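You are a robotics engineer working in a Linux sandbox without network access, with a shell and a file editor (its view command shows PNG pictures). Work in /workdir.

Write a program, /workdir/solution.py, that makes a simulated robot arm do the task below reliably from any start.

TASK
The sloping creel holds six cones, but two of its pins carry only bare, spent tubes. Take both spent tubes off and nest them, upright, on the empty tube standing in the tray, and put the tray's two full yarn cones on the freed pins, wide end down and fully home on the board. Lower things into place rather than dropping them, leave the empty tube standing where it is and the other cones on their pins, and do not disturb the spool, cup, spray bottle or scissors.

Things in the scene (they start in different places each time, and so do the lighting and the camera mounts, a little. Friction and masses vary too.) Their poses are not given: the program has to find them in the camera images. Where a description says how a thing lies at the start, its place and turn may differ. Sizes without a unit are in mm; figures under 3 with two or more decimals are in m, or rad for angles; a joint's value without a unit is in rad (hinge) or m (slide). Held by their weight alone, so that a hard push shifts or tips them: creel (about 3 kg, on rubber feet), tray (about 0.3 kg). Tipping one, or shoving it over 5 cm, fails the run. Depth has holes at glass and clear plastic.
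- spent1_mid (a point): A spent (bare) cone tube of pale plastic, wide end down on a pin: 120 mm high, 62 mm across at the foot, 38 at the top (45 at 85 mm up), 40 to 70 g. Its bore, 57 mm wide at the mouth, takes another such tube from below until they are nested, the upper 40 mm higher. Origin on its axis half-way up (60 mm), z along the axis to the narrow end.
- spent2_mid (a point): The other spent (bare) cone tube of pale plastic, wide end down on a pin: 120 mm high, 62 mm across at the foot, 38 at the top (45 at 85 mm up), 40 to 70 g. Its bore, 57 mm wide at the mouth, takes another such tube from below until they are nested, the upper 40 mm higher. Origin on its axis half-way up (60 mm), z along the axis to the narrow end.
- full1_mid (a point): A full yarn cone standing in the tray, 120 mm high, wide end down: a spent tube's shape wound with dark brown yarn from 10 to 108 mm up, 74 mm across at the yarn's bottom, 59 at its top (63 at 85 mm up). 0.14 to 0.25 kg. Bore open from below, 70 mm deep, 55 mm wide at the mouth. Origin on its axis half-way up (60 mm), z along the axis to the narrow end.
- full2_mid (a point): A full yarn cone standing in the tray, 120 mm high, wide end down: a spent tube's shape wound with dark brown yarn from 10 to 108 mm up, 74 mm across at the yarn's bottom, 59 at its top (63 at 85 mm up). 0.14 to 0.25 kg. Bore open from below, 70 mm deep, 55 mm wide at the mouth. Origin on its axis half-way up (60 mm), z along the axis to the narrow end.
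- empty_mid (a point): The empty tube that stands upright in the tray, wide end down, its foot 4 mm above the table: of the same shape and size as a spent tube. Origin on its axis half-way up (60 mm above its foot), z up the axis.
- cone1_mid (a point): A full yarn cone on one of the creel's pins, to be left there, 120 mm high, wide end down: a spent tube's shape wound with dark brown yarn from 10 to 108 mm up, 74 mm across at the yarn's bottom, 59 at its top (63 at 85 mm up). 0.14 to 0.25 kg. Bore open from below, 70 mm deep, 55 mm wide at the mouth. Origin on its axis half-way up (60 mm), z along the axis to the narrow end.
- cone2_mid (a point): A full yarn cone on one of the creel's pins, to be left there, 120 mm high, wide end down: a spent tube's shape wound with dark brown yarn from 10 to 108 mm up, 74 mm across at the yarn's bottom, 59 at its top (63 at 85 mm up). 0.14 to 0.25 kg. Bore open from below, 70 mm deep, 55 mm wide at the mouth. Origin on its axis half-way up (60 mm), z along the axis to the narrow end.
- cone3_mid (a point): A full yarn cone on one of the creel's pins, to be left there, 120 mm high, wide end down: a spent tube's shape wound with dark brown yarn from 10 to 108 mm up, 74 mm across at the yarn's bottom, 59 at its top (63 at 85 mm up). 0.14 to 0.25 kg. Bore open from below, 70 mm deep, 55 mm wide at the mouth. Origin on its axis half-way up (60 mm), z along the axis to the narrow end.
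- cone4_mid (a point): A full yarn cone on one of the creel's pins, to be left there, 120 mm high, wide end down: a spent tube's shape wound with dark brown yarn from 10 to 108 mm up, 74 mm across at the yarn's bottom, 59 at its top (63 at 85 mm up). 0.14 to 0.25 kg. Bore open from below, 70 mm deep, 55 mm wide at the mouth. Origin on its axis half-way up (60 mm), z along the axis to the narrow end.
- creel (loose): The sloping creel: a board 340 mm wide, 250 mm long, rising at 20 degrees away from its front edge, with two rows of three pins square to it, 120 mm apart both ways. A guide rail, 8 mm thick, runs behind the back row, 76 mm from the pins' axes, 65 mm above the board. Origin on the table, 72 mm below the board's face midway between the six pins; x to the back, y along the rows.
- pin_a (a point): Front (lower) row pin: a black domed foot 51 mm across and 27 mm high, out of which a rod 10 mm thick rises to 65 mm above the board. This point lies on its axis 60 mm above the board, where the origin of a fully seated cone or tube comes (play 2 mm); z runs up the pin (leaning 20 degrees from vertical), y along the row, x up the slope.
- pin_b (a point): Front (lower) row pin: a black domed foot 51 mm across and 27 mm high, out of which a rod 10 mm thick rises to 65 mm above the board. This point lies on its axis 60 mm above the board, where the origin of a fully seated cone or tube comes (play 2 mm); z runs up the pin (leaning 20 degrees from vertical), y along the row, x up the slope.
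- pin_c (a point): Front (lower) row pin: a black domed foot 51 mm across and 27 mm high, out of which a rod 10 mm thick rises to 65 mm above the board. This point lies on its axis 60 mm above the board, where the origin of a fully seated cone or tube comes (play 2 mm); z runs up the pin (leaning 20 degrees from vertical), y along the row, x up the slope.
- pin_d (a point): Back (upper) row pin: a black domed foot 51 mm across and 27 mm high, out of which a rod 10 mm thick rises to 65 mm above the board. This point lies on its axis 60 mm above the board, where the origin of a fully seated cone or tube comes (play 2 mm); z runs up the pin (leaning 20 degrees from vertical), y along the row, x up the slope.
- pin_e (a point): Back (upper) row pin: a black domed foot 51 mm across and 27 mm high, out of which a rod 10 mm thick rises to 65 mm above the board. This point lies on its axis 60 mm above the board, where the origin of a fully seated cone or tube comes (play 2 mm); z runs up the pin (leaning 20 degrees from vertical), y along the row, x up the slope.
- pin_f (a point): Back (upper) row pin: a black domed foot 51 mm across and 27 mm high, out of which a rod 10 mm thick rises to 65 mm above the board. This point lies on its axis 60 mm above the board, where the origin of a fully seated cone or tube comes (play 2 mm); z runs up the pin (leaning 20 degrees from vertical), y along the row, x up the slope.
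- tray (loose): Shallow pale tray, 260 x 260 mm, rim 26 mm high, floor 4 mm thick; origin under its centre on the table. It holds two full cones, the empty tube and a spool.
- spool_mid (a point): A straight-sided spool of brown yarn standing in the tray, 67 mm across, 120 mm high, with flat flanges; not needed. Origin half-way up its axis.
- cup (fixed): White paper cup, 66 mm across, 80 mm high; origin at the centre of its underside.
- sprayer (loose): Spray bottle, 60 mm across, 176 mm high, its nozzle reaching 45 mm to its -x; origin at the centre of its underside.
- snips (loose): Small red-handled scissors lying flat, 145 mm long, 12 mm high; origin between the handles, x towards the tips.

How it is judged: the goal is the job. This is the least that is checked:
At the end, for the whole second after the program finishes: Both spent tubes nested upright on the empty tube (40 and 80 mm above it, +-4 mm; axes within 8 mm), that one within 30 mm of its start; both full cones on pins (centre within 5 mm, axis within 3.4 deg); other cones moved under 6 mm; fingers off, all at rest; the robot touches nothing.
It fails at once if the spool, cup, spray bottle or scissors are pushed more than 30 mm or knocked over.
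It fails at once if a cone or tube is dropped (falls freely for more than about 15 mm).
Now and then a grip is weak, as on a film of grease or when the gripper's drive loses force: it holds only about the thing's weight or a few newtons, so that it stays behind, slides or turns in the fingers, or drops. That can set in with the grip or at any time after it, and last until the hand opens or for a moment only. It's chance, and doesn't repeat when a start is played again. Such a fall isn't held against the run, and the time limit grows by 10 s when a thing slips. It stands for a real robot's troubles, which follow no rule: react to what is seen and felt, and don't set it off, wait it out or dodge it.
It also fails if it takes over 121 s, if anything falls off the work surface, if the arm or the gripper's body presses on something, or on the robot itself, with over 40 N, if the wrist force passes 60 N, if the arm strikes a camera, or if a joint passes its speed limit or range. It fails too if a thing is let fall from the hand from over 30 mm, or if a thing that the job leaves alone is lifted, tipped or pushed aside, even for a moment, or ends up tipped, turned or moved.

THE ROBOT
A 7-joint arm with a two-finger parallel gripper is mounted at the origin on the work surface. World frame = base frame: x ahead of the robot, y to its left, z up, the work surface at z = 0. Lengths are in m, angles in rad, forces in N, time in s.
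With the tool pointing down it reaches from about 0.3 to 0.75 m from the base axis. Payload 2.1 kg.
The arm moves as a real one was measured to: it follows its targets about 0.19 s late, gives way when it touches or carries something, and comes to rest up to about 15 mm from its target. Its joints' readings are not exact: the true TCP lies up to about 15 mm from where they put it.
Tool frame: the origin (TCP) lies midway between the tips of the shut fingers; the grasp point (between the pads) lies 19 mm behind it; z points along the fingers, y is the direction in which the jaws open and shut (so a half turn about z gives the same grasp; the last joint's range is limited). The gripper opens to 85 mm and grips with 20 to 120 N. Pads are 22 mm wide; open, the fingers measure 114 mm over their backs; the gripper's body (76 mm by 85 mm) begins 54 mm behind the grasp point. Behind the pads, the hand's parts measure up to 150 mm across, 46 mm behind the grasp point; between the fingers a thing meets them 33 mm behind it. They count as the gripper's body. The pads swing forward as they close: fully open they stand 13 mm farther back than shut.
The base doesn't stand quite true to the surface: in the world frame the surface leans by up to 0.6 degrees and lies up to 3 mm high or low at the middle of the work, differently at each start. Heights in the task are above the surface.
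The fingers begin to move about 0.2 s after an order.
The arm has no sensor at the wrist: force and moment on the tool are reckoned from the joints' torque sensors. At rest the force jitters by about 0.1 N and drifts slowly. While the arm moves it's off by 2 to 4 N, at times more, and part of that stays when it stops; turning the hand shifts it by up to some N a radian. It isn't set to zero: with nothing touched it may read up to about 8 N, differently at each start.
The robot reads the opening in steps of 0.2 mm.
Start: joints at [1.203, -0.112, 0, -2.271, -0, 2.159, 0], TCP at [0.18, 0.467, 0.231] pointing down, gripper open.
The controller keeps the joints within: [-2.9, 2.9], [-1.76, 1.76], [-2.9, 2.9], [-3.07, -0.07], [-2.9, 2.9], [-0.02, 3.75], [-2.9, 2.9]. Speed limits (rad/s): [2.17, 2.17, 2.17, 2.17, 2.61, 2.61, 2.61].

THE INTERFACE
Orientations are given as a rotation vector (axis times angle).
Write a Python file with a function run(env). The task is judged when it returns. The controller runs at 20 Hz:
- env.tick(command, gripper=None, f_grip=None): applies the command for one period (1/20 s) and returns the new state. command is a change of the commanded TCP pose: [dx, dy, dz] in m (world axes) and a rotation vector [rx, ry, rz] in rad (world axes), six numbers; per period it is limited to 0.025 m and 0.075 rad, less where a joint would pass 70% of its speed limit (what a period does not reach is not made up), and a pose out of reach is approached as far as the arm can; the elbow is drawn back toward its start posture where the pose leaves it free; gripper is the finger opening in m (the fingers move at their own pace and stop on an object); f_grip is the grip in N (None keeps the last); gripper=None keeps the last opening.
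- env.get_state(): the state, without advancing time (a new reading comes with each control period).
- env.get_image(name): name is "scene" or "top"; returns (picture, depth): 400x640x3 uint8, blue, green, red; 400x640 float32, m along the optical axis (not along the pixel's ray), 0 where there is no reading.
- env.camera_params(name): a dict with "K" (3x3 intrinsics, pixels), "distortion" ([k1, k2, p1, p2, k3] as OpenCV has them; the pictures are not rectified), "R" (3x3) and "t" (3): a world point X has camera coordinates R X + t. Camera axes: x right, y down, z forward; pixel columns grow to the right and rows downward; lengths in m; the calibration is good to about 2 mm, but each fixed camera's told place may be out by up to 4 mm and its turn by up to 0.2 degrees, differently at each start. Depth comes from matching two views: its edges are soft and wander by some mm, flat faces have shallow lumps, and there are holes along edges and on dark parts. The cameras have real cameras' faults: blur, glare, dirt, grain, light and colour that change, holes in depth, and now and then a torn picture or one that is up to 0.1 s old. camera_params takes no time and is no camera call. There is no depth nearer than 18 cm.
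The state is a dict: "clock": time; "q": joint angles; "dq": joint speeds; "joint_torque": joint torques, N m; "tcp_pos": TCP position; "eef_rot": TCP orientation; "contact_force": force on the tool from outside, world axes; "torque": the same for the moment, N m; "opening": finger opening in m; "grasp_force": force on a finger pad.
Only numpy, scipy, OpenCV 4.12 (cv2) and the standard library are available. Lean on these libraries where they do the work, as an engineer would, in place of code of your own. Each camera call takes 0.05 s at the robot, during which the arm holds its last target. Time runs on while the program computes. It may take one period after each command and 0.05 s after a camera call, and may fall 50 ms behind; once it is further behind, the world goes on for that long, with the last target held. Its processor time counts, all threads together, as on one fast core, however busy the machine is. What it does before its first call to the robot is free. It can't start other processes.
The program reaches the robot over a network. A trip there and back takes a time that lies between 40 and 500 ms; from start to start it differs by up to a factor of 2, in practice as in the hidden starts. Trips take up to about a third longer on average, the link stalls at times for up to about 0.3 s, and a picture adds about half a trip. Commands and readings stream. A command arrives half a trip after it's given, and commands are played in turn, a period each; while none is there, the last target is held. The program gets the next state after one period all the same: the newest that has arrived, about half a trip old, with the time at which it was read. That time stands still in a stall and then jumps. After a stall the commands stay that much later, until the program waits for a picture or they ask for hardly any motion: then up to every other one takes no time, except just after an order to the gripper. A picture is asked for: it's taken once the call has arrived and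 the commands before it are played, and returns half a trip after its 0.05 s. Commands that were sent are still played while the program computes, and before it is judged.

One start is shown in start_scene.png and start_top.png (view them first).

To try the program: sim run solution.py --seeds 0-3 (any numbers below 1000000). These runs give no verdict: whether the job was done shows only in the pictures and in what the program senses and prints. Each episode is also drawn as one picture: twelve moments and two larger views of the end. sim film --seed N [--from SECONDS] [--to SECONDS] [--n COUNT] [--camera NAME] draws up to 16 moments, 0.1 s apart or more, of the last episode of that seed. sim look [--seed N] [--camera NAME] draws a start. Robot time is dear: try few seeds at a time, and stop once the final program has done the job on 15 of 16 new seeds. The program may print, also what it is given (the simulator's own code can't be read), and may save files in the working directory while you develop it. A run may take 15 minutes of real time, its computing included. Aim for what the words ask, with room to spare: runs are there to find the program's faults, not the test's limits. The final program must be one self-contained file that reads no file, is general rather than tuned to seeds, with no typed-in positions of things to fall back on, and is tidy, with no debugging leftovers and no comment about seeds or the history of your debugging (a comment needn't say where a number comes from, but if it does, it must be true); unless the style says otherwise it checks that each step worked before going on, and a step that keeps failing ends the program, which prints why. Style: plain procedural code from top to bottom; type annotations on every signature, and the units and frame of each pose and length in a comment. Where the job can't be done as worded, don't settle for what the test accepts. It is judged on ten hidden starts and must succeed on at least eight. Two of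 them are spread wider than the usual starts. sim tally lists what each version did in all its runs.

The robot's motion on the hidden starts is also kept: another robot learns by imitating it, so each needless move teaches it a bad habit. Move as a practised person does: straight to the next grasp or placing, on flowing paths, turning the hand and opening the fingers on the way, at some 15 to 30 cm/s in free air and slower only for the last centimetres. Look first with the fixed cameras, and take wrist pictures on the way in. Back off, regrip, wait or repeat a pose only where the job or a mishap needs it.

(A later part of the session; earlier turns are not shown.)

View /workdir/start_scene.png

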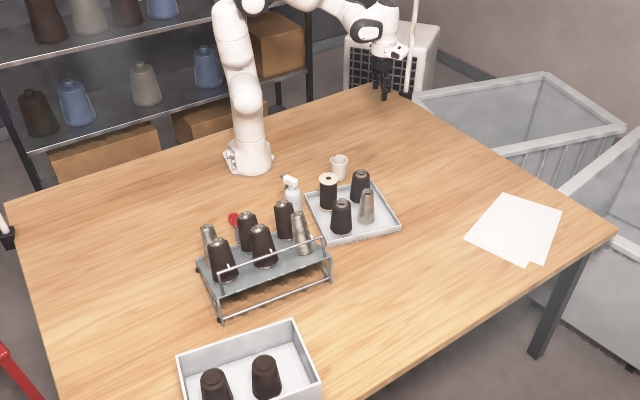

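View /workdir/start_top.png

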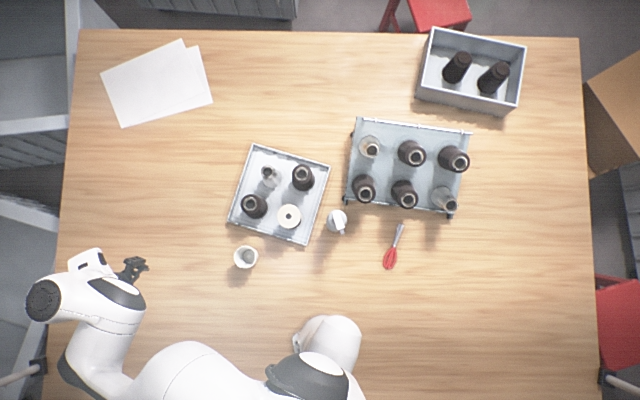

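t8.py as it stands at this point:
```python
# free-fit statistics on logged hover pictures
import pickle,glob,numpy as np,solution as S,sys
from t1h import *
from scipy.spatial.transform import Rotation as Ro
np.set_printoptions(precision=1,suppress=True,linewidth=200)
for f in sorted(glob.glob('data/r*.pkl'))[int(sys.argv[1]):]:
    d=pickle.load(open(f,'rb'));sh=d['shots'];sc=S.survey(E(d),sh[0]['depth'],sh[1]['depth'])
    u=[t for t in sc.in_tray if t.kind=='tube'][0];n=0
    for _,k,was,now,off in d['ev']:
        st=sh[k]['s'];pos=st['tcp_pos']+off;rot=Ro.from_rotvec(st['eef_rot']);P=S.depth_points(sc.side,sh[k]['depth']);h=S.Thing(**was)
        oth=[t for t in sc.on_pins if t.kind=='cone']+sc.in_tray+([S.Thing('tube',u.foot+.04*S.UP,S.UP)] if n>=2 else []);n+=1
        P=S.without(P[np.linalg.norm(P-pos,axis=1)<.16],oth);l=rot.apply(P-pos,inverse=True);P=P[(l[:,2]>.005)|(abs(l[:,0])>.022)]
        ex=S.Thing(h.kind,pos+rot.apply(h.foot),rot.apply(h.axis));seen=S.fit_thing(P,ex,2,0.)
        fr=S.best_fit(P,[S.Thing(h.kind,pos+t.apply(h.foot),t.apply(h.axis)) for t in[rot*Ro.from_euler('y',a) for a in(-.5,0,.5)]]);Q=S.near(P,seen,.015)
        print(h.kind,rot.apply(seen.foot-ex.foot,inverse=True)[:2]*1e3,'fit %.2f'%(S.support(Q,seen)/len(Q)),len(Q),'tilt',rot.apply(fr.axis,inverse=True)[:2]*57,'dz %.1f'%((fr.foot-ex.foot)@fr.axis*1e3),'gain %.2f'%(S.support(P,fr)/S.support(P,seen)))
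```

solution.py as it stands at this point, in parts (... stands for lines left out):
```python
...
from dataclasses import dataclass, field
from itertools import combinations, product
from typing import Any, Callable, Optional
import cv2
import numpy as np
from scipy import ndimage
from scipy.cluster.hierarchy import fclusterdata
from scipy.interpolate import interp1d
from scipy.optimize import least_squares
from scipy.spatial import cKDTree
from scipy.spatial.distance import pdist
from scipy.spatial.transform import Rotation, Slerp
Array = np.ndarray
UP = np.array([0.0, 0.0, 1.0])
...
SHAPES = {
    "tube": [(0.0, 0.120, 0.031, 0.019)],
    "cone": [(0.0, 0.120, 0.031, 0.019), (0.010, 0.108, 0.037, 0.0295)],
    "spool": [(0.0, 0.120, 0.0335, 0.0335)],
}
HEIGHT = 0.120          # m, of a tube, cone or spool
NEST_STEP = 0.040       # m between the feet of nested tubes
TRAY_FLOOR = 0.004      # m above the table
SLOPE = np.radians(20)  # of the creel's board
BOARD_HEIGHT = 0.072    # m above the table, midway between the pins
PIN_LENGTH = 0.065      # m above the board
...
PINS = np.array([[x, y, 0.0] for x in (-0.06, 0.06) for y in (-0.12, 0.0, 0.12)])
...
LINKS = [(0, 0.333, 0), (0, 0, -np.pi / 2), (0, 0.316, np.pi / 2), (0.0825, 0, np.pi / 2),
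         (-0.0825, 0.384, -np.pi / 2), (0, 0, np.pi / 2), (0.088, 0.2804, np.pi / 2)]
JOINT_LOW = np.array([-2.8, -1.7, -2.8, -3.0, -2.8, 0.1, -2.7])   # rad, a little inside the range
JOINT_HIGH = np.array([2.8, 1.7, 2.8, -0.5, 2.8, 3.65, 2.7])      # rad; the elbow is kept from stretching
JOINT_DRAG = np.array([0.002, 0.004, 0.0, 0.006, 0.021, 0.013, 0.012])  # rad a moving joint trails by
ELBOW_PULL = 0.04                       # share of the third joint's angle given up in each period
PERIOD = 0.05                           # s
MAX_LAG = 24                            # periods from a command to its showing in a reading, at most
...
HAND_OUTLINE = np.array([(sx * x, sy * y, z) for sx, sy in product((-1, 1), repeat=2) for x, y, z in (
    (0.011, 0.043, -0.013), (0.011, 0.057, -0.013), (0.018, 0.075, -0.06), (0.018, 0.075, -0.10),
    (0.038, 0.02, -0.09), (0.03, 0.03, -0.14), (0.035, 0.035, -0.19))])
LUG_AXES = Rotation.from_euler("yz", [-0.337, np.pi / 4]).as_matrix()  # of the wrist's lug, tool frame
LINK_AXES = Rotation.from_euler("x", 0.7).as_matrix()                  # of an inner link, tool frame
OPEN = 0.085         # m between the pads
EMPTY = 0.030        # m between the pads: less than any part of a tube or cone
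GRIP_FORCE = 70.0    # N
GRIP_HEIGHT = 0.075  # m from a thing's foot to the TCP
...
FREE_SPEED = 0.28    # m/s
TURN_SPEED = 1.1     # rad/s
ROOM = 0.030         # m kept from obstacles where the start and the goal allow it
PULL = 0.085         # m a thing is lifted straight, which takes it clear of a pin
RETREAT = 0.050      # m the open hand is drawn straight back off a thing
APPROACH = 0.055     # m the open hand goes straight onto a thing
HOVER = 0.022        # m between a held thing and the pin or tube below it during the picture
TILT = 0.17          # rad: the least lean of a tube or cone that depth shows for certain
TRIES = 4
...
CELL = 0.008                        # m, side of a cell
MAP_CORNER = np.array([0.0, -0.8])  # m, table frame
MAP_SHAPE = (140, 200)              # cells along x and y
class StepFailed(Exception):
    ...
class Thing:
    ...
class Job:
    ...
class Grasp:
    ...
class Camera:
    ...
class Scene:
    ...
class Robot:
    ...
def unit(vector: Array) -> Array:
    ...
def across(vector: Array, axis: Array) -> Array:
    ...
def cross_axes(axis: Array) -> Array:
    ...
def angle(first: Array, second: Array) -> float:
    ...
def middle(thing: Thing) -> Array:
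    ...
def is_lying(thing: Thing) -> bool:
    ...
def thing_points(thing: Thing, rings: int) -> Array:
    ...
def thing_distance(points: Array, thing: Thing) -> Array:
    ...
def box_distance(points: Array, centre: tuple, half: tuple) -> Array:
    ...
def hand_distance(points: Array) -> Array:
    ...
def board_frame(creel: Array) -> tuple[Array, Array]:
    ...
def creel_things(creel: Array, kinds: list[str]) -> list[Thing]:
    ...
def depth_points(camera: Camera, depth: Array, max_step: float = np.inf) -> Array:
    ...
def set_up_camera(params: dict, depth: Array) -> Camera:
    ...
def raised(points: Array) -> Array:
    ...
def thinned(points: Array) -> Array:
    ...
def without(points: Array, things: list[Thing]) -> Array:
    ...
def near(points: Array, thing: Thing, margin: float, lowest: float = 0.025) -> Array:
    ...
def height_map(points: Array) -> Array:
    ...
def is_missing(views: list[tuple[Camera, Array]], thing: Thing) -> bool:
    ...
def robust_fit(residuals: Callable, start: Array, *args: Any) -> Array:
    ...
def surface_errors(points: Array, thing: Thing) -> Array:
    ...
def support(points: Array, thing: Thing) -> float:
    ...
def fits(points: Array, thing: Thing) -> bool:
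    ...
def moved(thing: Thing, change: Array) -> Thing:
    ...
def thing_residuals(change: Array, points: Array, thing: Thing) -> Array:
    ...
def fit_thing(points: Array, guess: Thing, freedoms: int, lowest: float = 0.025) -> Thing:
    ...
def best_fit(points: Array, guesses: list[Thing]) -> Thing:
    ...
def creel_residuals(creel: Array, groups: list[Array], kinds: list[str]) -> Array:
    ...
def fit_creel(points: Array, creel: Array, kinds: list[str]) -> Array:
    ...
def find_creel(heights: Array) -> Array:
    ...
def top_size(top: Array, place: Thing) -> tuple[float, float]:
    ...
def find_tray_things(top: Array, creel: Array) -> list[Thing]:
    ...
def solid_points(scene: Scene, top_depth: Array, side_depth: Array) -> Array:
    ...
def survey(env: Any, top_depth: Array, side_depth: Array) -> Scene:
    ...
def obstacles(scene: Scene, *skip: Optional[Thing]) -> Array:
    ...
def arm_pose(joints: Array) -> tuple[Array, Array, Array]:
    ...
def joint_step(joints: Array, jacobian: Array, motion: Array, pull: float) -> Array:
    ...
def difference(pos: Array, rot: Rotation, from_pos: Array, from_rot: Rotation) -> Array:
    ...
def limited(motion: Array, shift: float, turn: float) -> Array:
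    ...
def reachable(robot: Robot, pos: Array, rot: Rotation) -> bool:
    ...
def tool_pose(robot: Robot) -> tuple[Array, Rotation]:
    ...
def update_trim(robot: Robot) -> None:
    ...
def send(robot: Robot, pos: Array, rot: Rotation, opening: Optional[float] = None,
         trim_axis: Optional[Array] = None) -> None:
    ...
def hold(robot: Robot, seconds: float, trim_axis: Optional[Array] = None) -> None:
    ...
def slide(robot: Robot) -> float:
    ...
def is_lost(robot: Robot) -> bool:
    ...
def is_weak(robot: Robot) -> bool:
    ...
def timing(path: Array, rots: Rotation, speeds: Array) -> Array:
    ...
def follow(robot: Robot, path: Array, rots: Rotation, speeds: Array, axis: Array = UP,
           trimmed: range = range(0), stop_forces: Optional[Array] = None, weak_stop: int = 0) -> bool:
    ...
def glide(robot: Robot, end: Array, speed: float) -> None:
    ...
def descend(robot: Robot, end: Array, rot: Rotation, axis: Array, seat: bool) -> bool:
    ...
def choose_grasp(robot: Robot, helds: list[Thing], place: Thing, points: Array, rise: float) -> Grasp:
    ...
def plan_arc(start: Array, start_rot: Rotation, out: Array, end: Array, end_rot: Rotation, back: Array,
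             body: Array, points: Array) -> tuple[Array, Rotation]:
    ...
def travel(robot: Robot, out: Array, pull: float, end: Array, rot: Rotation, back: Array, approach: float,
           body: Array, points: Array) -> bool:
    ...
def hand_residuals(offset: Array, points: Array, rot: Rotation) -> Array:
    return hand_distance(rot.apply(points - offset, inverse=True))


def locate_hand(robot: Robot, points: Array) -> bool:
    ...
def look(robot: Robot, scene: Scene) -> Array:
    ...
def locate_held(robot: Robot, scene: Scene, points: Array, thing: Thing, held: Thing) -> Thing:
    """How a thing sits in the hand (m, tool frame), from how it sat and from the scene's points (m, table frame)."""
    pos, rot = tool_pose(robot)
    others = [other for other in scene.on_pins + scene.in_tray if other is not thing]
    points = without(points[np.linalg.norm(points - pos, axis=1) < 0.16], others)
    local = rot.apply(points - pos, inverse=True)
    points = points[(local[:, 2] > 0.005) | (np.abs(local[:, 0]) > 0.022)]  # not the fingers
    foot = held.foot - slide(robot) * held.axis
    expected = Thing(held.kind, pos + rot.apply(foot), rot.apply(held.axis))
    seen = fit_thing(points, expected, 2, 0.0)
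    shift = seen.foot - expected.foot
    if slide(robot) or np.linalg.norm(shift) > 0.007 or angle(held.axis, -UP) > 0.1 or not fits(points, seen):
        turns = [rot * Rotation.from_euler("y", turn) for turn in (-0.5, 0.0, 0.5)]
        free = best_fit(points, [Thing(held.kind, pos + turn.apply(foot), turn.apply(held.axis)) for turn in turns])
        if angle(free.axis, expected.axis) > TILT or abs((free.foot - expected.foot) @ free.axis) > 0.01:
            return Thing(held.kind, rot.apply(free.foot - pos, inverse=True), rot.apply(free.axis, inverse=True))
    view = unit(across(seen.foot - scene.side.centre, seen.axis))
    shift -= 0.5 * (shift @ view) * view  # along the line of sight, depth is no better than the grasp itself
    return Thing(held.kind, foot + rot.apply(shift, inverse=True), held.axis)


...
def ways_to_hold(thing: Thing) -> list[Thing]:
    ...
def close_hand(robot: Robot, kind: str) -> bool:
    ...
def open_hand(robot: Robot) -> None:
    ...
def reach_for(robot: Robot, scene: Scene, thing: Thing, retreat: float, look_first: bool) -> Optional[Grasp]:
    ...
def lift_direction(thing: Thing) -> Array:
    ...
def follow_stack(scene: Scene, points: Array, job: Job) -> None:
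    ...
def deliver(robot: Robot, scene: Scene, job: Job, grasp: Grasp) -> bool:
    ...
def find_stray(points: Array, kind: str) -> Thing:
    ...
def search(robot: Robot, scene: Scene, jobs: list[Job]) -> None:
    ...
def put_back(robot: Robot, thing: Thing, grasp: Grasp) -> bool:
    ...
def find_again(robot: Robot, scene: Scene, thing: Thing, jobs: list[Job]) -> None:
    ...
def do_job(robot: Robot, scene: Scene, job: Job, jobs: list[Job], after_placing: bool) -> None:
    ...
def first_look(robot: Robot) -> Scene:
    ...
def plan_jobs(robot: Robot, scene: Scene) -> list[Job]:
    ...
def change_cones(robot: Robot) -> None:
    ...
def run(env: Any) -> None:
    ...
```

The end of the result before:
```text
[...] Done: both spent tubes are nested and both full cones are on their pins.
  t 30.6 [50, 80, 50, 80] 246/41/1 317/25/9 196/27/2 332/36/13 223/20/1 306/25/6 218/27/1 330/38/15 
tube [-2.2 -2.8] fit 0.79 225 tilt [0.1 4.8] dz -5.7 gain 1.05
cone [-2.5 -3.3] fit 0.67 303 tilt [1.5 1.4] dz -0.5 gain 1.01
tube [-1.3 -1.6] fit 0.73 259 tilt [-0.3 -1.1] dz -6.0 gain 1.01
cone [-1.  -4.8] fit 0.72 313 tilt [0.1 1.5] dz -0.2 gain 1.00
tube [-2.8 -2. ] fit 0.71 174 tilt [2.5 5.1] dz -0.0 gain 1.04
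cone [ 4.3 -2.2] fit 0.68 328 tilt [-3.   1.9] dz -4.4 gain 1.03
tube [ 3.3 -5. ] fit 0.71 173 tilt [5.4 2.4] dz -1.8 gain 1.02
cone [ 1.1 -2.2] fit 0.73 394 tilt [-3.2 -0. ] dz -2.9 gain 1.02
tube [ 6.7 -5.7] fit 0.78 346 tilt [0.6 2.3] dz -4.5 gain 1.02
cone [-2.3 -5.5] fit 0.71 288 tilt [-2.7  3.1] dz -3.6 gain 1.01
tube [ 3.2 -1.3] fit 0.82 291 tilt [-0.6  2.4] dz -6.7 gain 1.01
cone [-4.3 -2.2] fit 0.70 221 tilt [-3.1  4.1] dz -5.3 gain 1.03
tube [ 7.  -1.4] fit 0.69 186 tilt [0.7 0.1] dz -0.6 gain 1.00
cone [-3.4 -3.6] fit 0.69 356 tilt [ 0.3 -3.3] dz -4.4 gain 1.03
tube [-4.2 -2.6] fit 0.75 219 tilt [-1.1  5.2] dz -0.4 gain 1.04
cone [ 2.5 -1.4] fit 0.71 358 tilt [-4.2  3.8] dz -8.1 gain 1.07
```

```bash
cd /workdir; python3 - <<'E'
exec(open('ed.py').read())
rep('''    return hand_distance(rot.apply(points - offset, inverse=True))''','''    """How far (m) points (m from the read TCP, table axes) are from the hand, whose model is a little slim."""
    return hand_distance(rot.apply(points - offset, inverse=True)) - 0.0015''')
rep('''        if angle(free.axis, expected.axis) > TILT or abs((free.foot - expected.foot) @ free.axis) > 0.01:
''','''        differs = angle(free.axis, expected.axis) > TILT or abs((free.foot - expected.foot) @ free.axis) > 0.01
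        if differs and support(points, free) > 1.08 * support(points, seen):
''')
save()
t=open('t8.py').read().replace("st=sh[k]['s'];pos","st=sh[k]['s'];r=S.Robot(None,st,None,np.zeros(3),None,None,None);r.offset=off;S.locate_hand(r,S.depth_points(sc.side,sh[k]['depth']));off=r.offset;pos");open('t8.py','w').write(t)
E
python3 t8.py 2;  cat solution.py tail.py > dev.py; sim run dev.py --seeds 6-9
```

```text
tube [-1.8 -1. ] fit 0.79 220 tilt [0.2 4.6] dz -4.8 gain 1.05
cone [-2.4 -1.5] fit 0.68 302 tilt [1.6 1.3] dz 0.1 gain 1.01
tube [-0.9  0.1] fit 0.74 259 tilt [-0.3 -1.2] dz -4.9 gain 1.01
cone [-0.9 -2.7] fit 0.72 310 tilt [-0.1  1.2] dz 0.6 gain 1.00
tube [-3.  -0.5] fit 0.71 174 tilt [2.6 4.7] dz 1.6 gain 1.04
cone [ 4.6 -0.4] fit 0.68 332 tilt [-2.5  2.3] dz -3.8 gain 1.02
tube [ 3.3 -2.8] fit 0.71 175 tilt [5.5 2. ] dz -0.8 gain 1.02
cone [1.1 0. ] fit 0.74 398 tilt [-3.1  0.1] dz -1.5 gain 1.01
tube [ 7.6 -3.8] fit 0.78 363 tilt [0.7 2.3] dz -3.3 gain 1.02
cone [-2.2 -3.5] fit 0.71 291 tilt [-2.   1.7] dz -0.7 gain 1.00
tube [3.6 0.6] fit 0.82 295 tilt [-0.6  2.3] dz -6.6 gain 1.01
cone [-4.3  0.1] fit 0.71 225 tilt [-3.4  4.7] dz -4.4 gain 1.03
tube [ 5.  -1.6] fit 0.68 191 tilt [-0.4  0. ] dz 0.1 gain 1.00
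cone [-3.5 -1.5] fit 0.69 362 tilt [ 0.4 -3.4] dz -3.5 gain 1.03
tube [-4.5 -0.6] fit 0.75 220 tilt [-1.2  5. ] dz 0.9 gain 1.04
cone [2.3 0.5] fit 0.72 364 tilt [-4.2  3.7] dz -7.3 gain 1.06
seed 6: ran (44.58 s, 1.03 s of it while the program computed)
  peaks (forces smoothed over 0.04 s; joint_speed as a share of its limit): {'wrist_N': 12.2, 'joint_speed': 0.42}
  printed:
      6.7 grip tube True err [-1.4  3.5 -1.4] w 43.7 f 70 yaw 87
      10.0 held [ 7.  -1.2 76.4] [ -0.  -0. -57.] was [ 0.   0.  76.4] off [0.2 3.  0.2] w 43.7
      12.4 seat False err [-1.4  0.4 -0.8] over 8.9
      16.3 grip cone True err [2.1 2.1 2.5] w 59.7 f 74 yaw 60
      19.7 held [-2.5 -0.2 72.5] [ -0.  -0. -57.] was [ 0.   0.  72.5] off [-6.8 -0.1 -1.2] w 59.2
      22.1 seat False err [2.2 1.3 1.4] over 13.6
      26.0 grip tube True err [ 2.   2.5 -2. ] w 43.6 f 71 yaw 87
      29.6 held [-0.2 -0.  77. ] [ -0.  -0. -57.] was [ 0.  0. 77.] off [-0.2  3.1  1.3] w 43.6
      31.7 seat False err [ 0.2  1.4 -2.3] over 6.1
      35.4 grip cone True err [1.2 2.  1.4] w 59.7 f 74 yaw 40
      38.5 held [ 1.5 -0.5 73.6] [ -0.  -0. -57.] was [ 0.   0.  73.6] off [-5.8  2.  -0.4] w 59.5
      40.8 seat False err [2.8 1.2 1.4] over 12.1
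    Done: both spent tubes are nested and both full cones are on their pins.
    data/r1799225275173.pkl
seed 7: ran (48.37 s, 1.13 s of it while the program computed)
  peaks (forces smoothed over 0.04 s; joint_speed as a share of its limit): {'wrist_N': 16.03, 'joint_speed': 0.48}
  printed:
      7.8 grip tube True err [-2.   2.  -1.7] w 44.5 f 71 yaw 83
      11.4 held [-2.3 -2.6 76.7] [ -0.  -0. -57.] was [ 0.   0.  76.7] off [-4.8  3.7 -4.3] w 44.3
      14.1 seat False err [ 1.4 -0.2  5.7] over 18.2
      17.7 grip cone True err [1.9 0.4 1.8] w 59.4 f 74 yaw 60
      21.8 held [ 4.7  0.3 73.2] [ -0.  -0. -57.] was [ 0.   0.  73.2] off [-7.1  1.9  3.8] w 59.1
      24.0 seat False err [-1.3  1.8 -5.1] over 8.3
      27.8 grip tube True err [-0.1  3.2 -2. ] w 44.8 f 71 yaw 54
      31.5 held [-7.3  0.4 77. ] [ -0.  -0. -57.] was [ 0.  0. 77.] off [-4.7  6.2 -3.3] w 44.6
      34.2 seat False err [1.6 0.6 6.6] over 16.5
      38.0 grip cone True err [1.  0.1 2.8] w 59.5 f 74 yaw 50
      41.9 held [ 4.8 -1.3 72.2] [ -0.  -0. -57.] was [ 0.   0.  72.2] off [-4.5  4.1  0. ] w 59.4
      44.1 seat False err [ 0.5  2.4 -1.1] over 11.7
    Done: both spent tubes are nested and both full cones are on their pins.
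    data/r1799225293935.pkl
seed 8: ran (39.33 s, 1.02 s of it while the program computed)
  peaks (forces smoothed over 0.04 s; joint_speed as a share of its limit): {'wrist_N': 27.61, 'joint_speed': 0.45}
  printed:
      7.0 grip tube True err [-2.   2.2 -0.6] w 43.7 f 70 yaw 68
    the grip on the tube is weak
      9.1 grip tube True err [ 0.8  4.7 -0.3] w 43.9 f 70 yaw 69
      12.8 held [-0.4 -2.7 75.3] [ -0.  -0. -57.] was [ 0.   0.  75.3] off [ 0.1  2.8 -5.2] w 43.7
      15.0 seat False err [0.  1.  4.3] over 10.5
      18.7 grip cone True err [-0.1 -0.5  2.3] w 58.4 f 74 yaw -60
      21.7 held [ 3.3  1.8 72.7] [ -0.  -0. -57.] was [ 0.   0.  72.7] off [-5.9 -0.7  8.2] w 58.3
      23.7 seat False err [ -1.3  -1.3 -11.8] over 6.1
    the cone was not felt to go home
      25.6 held [ 2.4  2.2 72.7] [ -0.  -0. -57.] was [ 3.3  1.8 72.7] off [-4.6  0.2  7.7] w 58.3
      27.4 seat False err [  2.1  -2.1 -22. ] over 3.2
    the cone was not felt to go home
      29.2 held [ 3.   2.6 72.7] [ -0.  -0. -57.] was [ 2.4  2.2 72.7] off [-3.2  1.3  3.9] w 58.3
      30.9 seat False err [  1.6  -2.1 -17.1] over 3.1
    the cone was not felt to go home
      32.7 held [-0.3  3.4 72.7] [ -0.  -0. -57.] was [ 3.   2.6 72.7] off [-2.9  1.  10. ] w 58.3
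      34.3 seat False err [  4.5  -2.3 -31.7] over -0.8
    the cone was not felt to go home
      36.1 held [ 0.5  3.1 72.7] [ -0.  -0. -57.] was [-0.3  3.4 72.7] off [-3.   0.2  3.6] w 58.3
      37.7 seat False err [  0.7  -2.  -17.8] over 2.7
    the cone was not felt to go home
    Stopped: the cone will not go home at [ 0.5 -0.   0.1] m.
    data/r1799225276997.pkl
seed 9: ran (47.48 s, 1.02 s of it while the program computed)
  peaks (forces smoothed over 0.04 s; joint_speed as a share of its limit): {'wrist_N': 13.01, 'joint_speed': 0.51}
  printed:
      7.3 grip tube True err [-5.3 -0.1  0.1] w 44.6 f 70 yaw 88
      10.5 held [ 2.  -0.9 75. ] [ -0.  -0. -57.] was [ 0.  0. 75.] off [-0.8  3.4  6.1] w 44.5
      12.7 seat False err [ 1.   0.4 -1.8] over 7.5
      16.3 grip cone True err [1.3 0.6 2.2] w 60.3 f 77 yaw 70
    the grip on the cone is weak
      18.3 grip cone True err [1.4 1.3 0.7] w 59.7 f 74 yaw 70
      22.2 held [ 3.8  0.4 74.3] [ -0.  -0. -57.] was [ 0.   0.  74.3] off [-0.3  1.4  2.6] w 59.5
      24.4 seat False err [-2.9  2.7  2.4] over 11.8
      28.1 grip tube True err [-0.5  3.9 -2.1] w 43.9 f 70 yaw 59
      31.4 held [-4.  -1.2 77.1] [ -0.  -0. -57.] was [ 0.   0.  77.1] off [-0.6  4.4  4. ] w 43.9
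      33.6 seat False err [0.8 0.2 0.2] over 7.2
      37.4 grip cone True err [-0.5  0.5  2.2] w 59.8 f 75 yaw 60
      41.5 held [ 3.9 -1.5 72.8] [ -0.  -0. -57.] was [ 0.   0.  72.8] off [0.3 5.3 3.7] w 59.5
      43.7 seat False err [ 0.5  1.3 -0.8] over 10.3
    Done: both spent tubes are nested and both full cones are on their pins.
    data/r1799225342191.pkl
seed 6 drawn, picture: /workdir/pics/film_32_6.png
seed 7 drawn, picture: /workdir/pics/film_32_7.png
seed 8 drawn, picture: /workdir/pics/film_32_8.png
seed 9 drawn, picture: /workdir/pics/film_32_9.png
4 run
```

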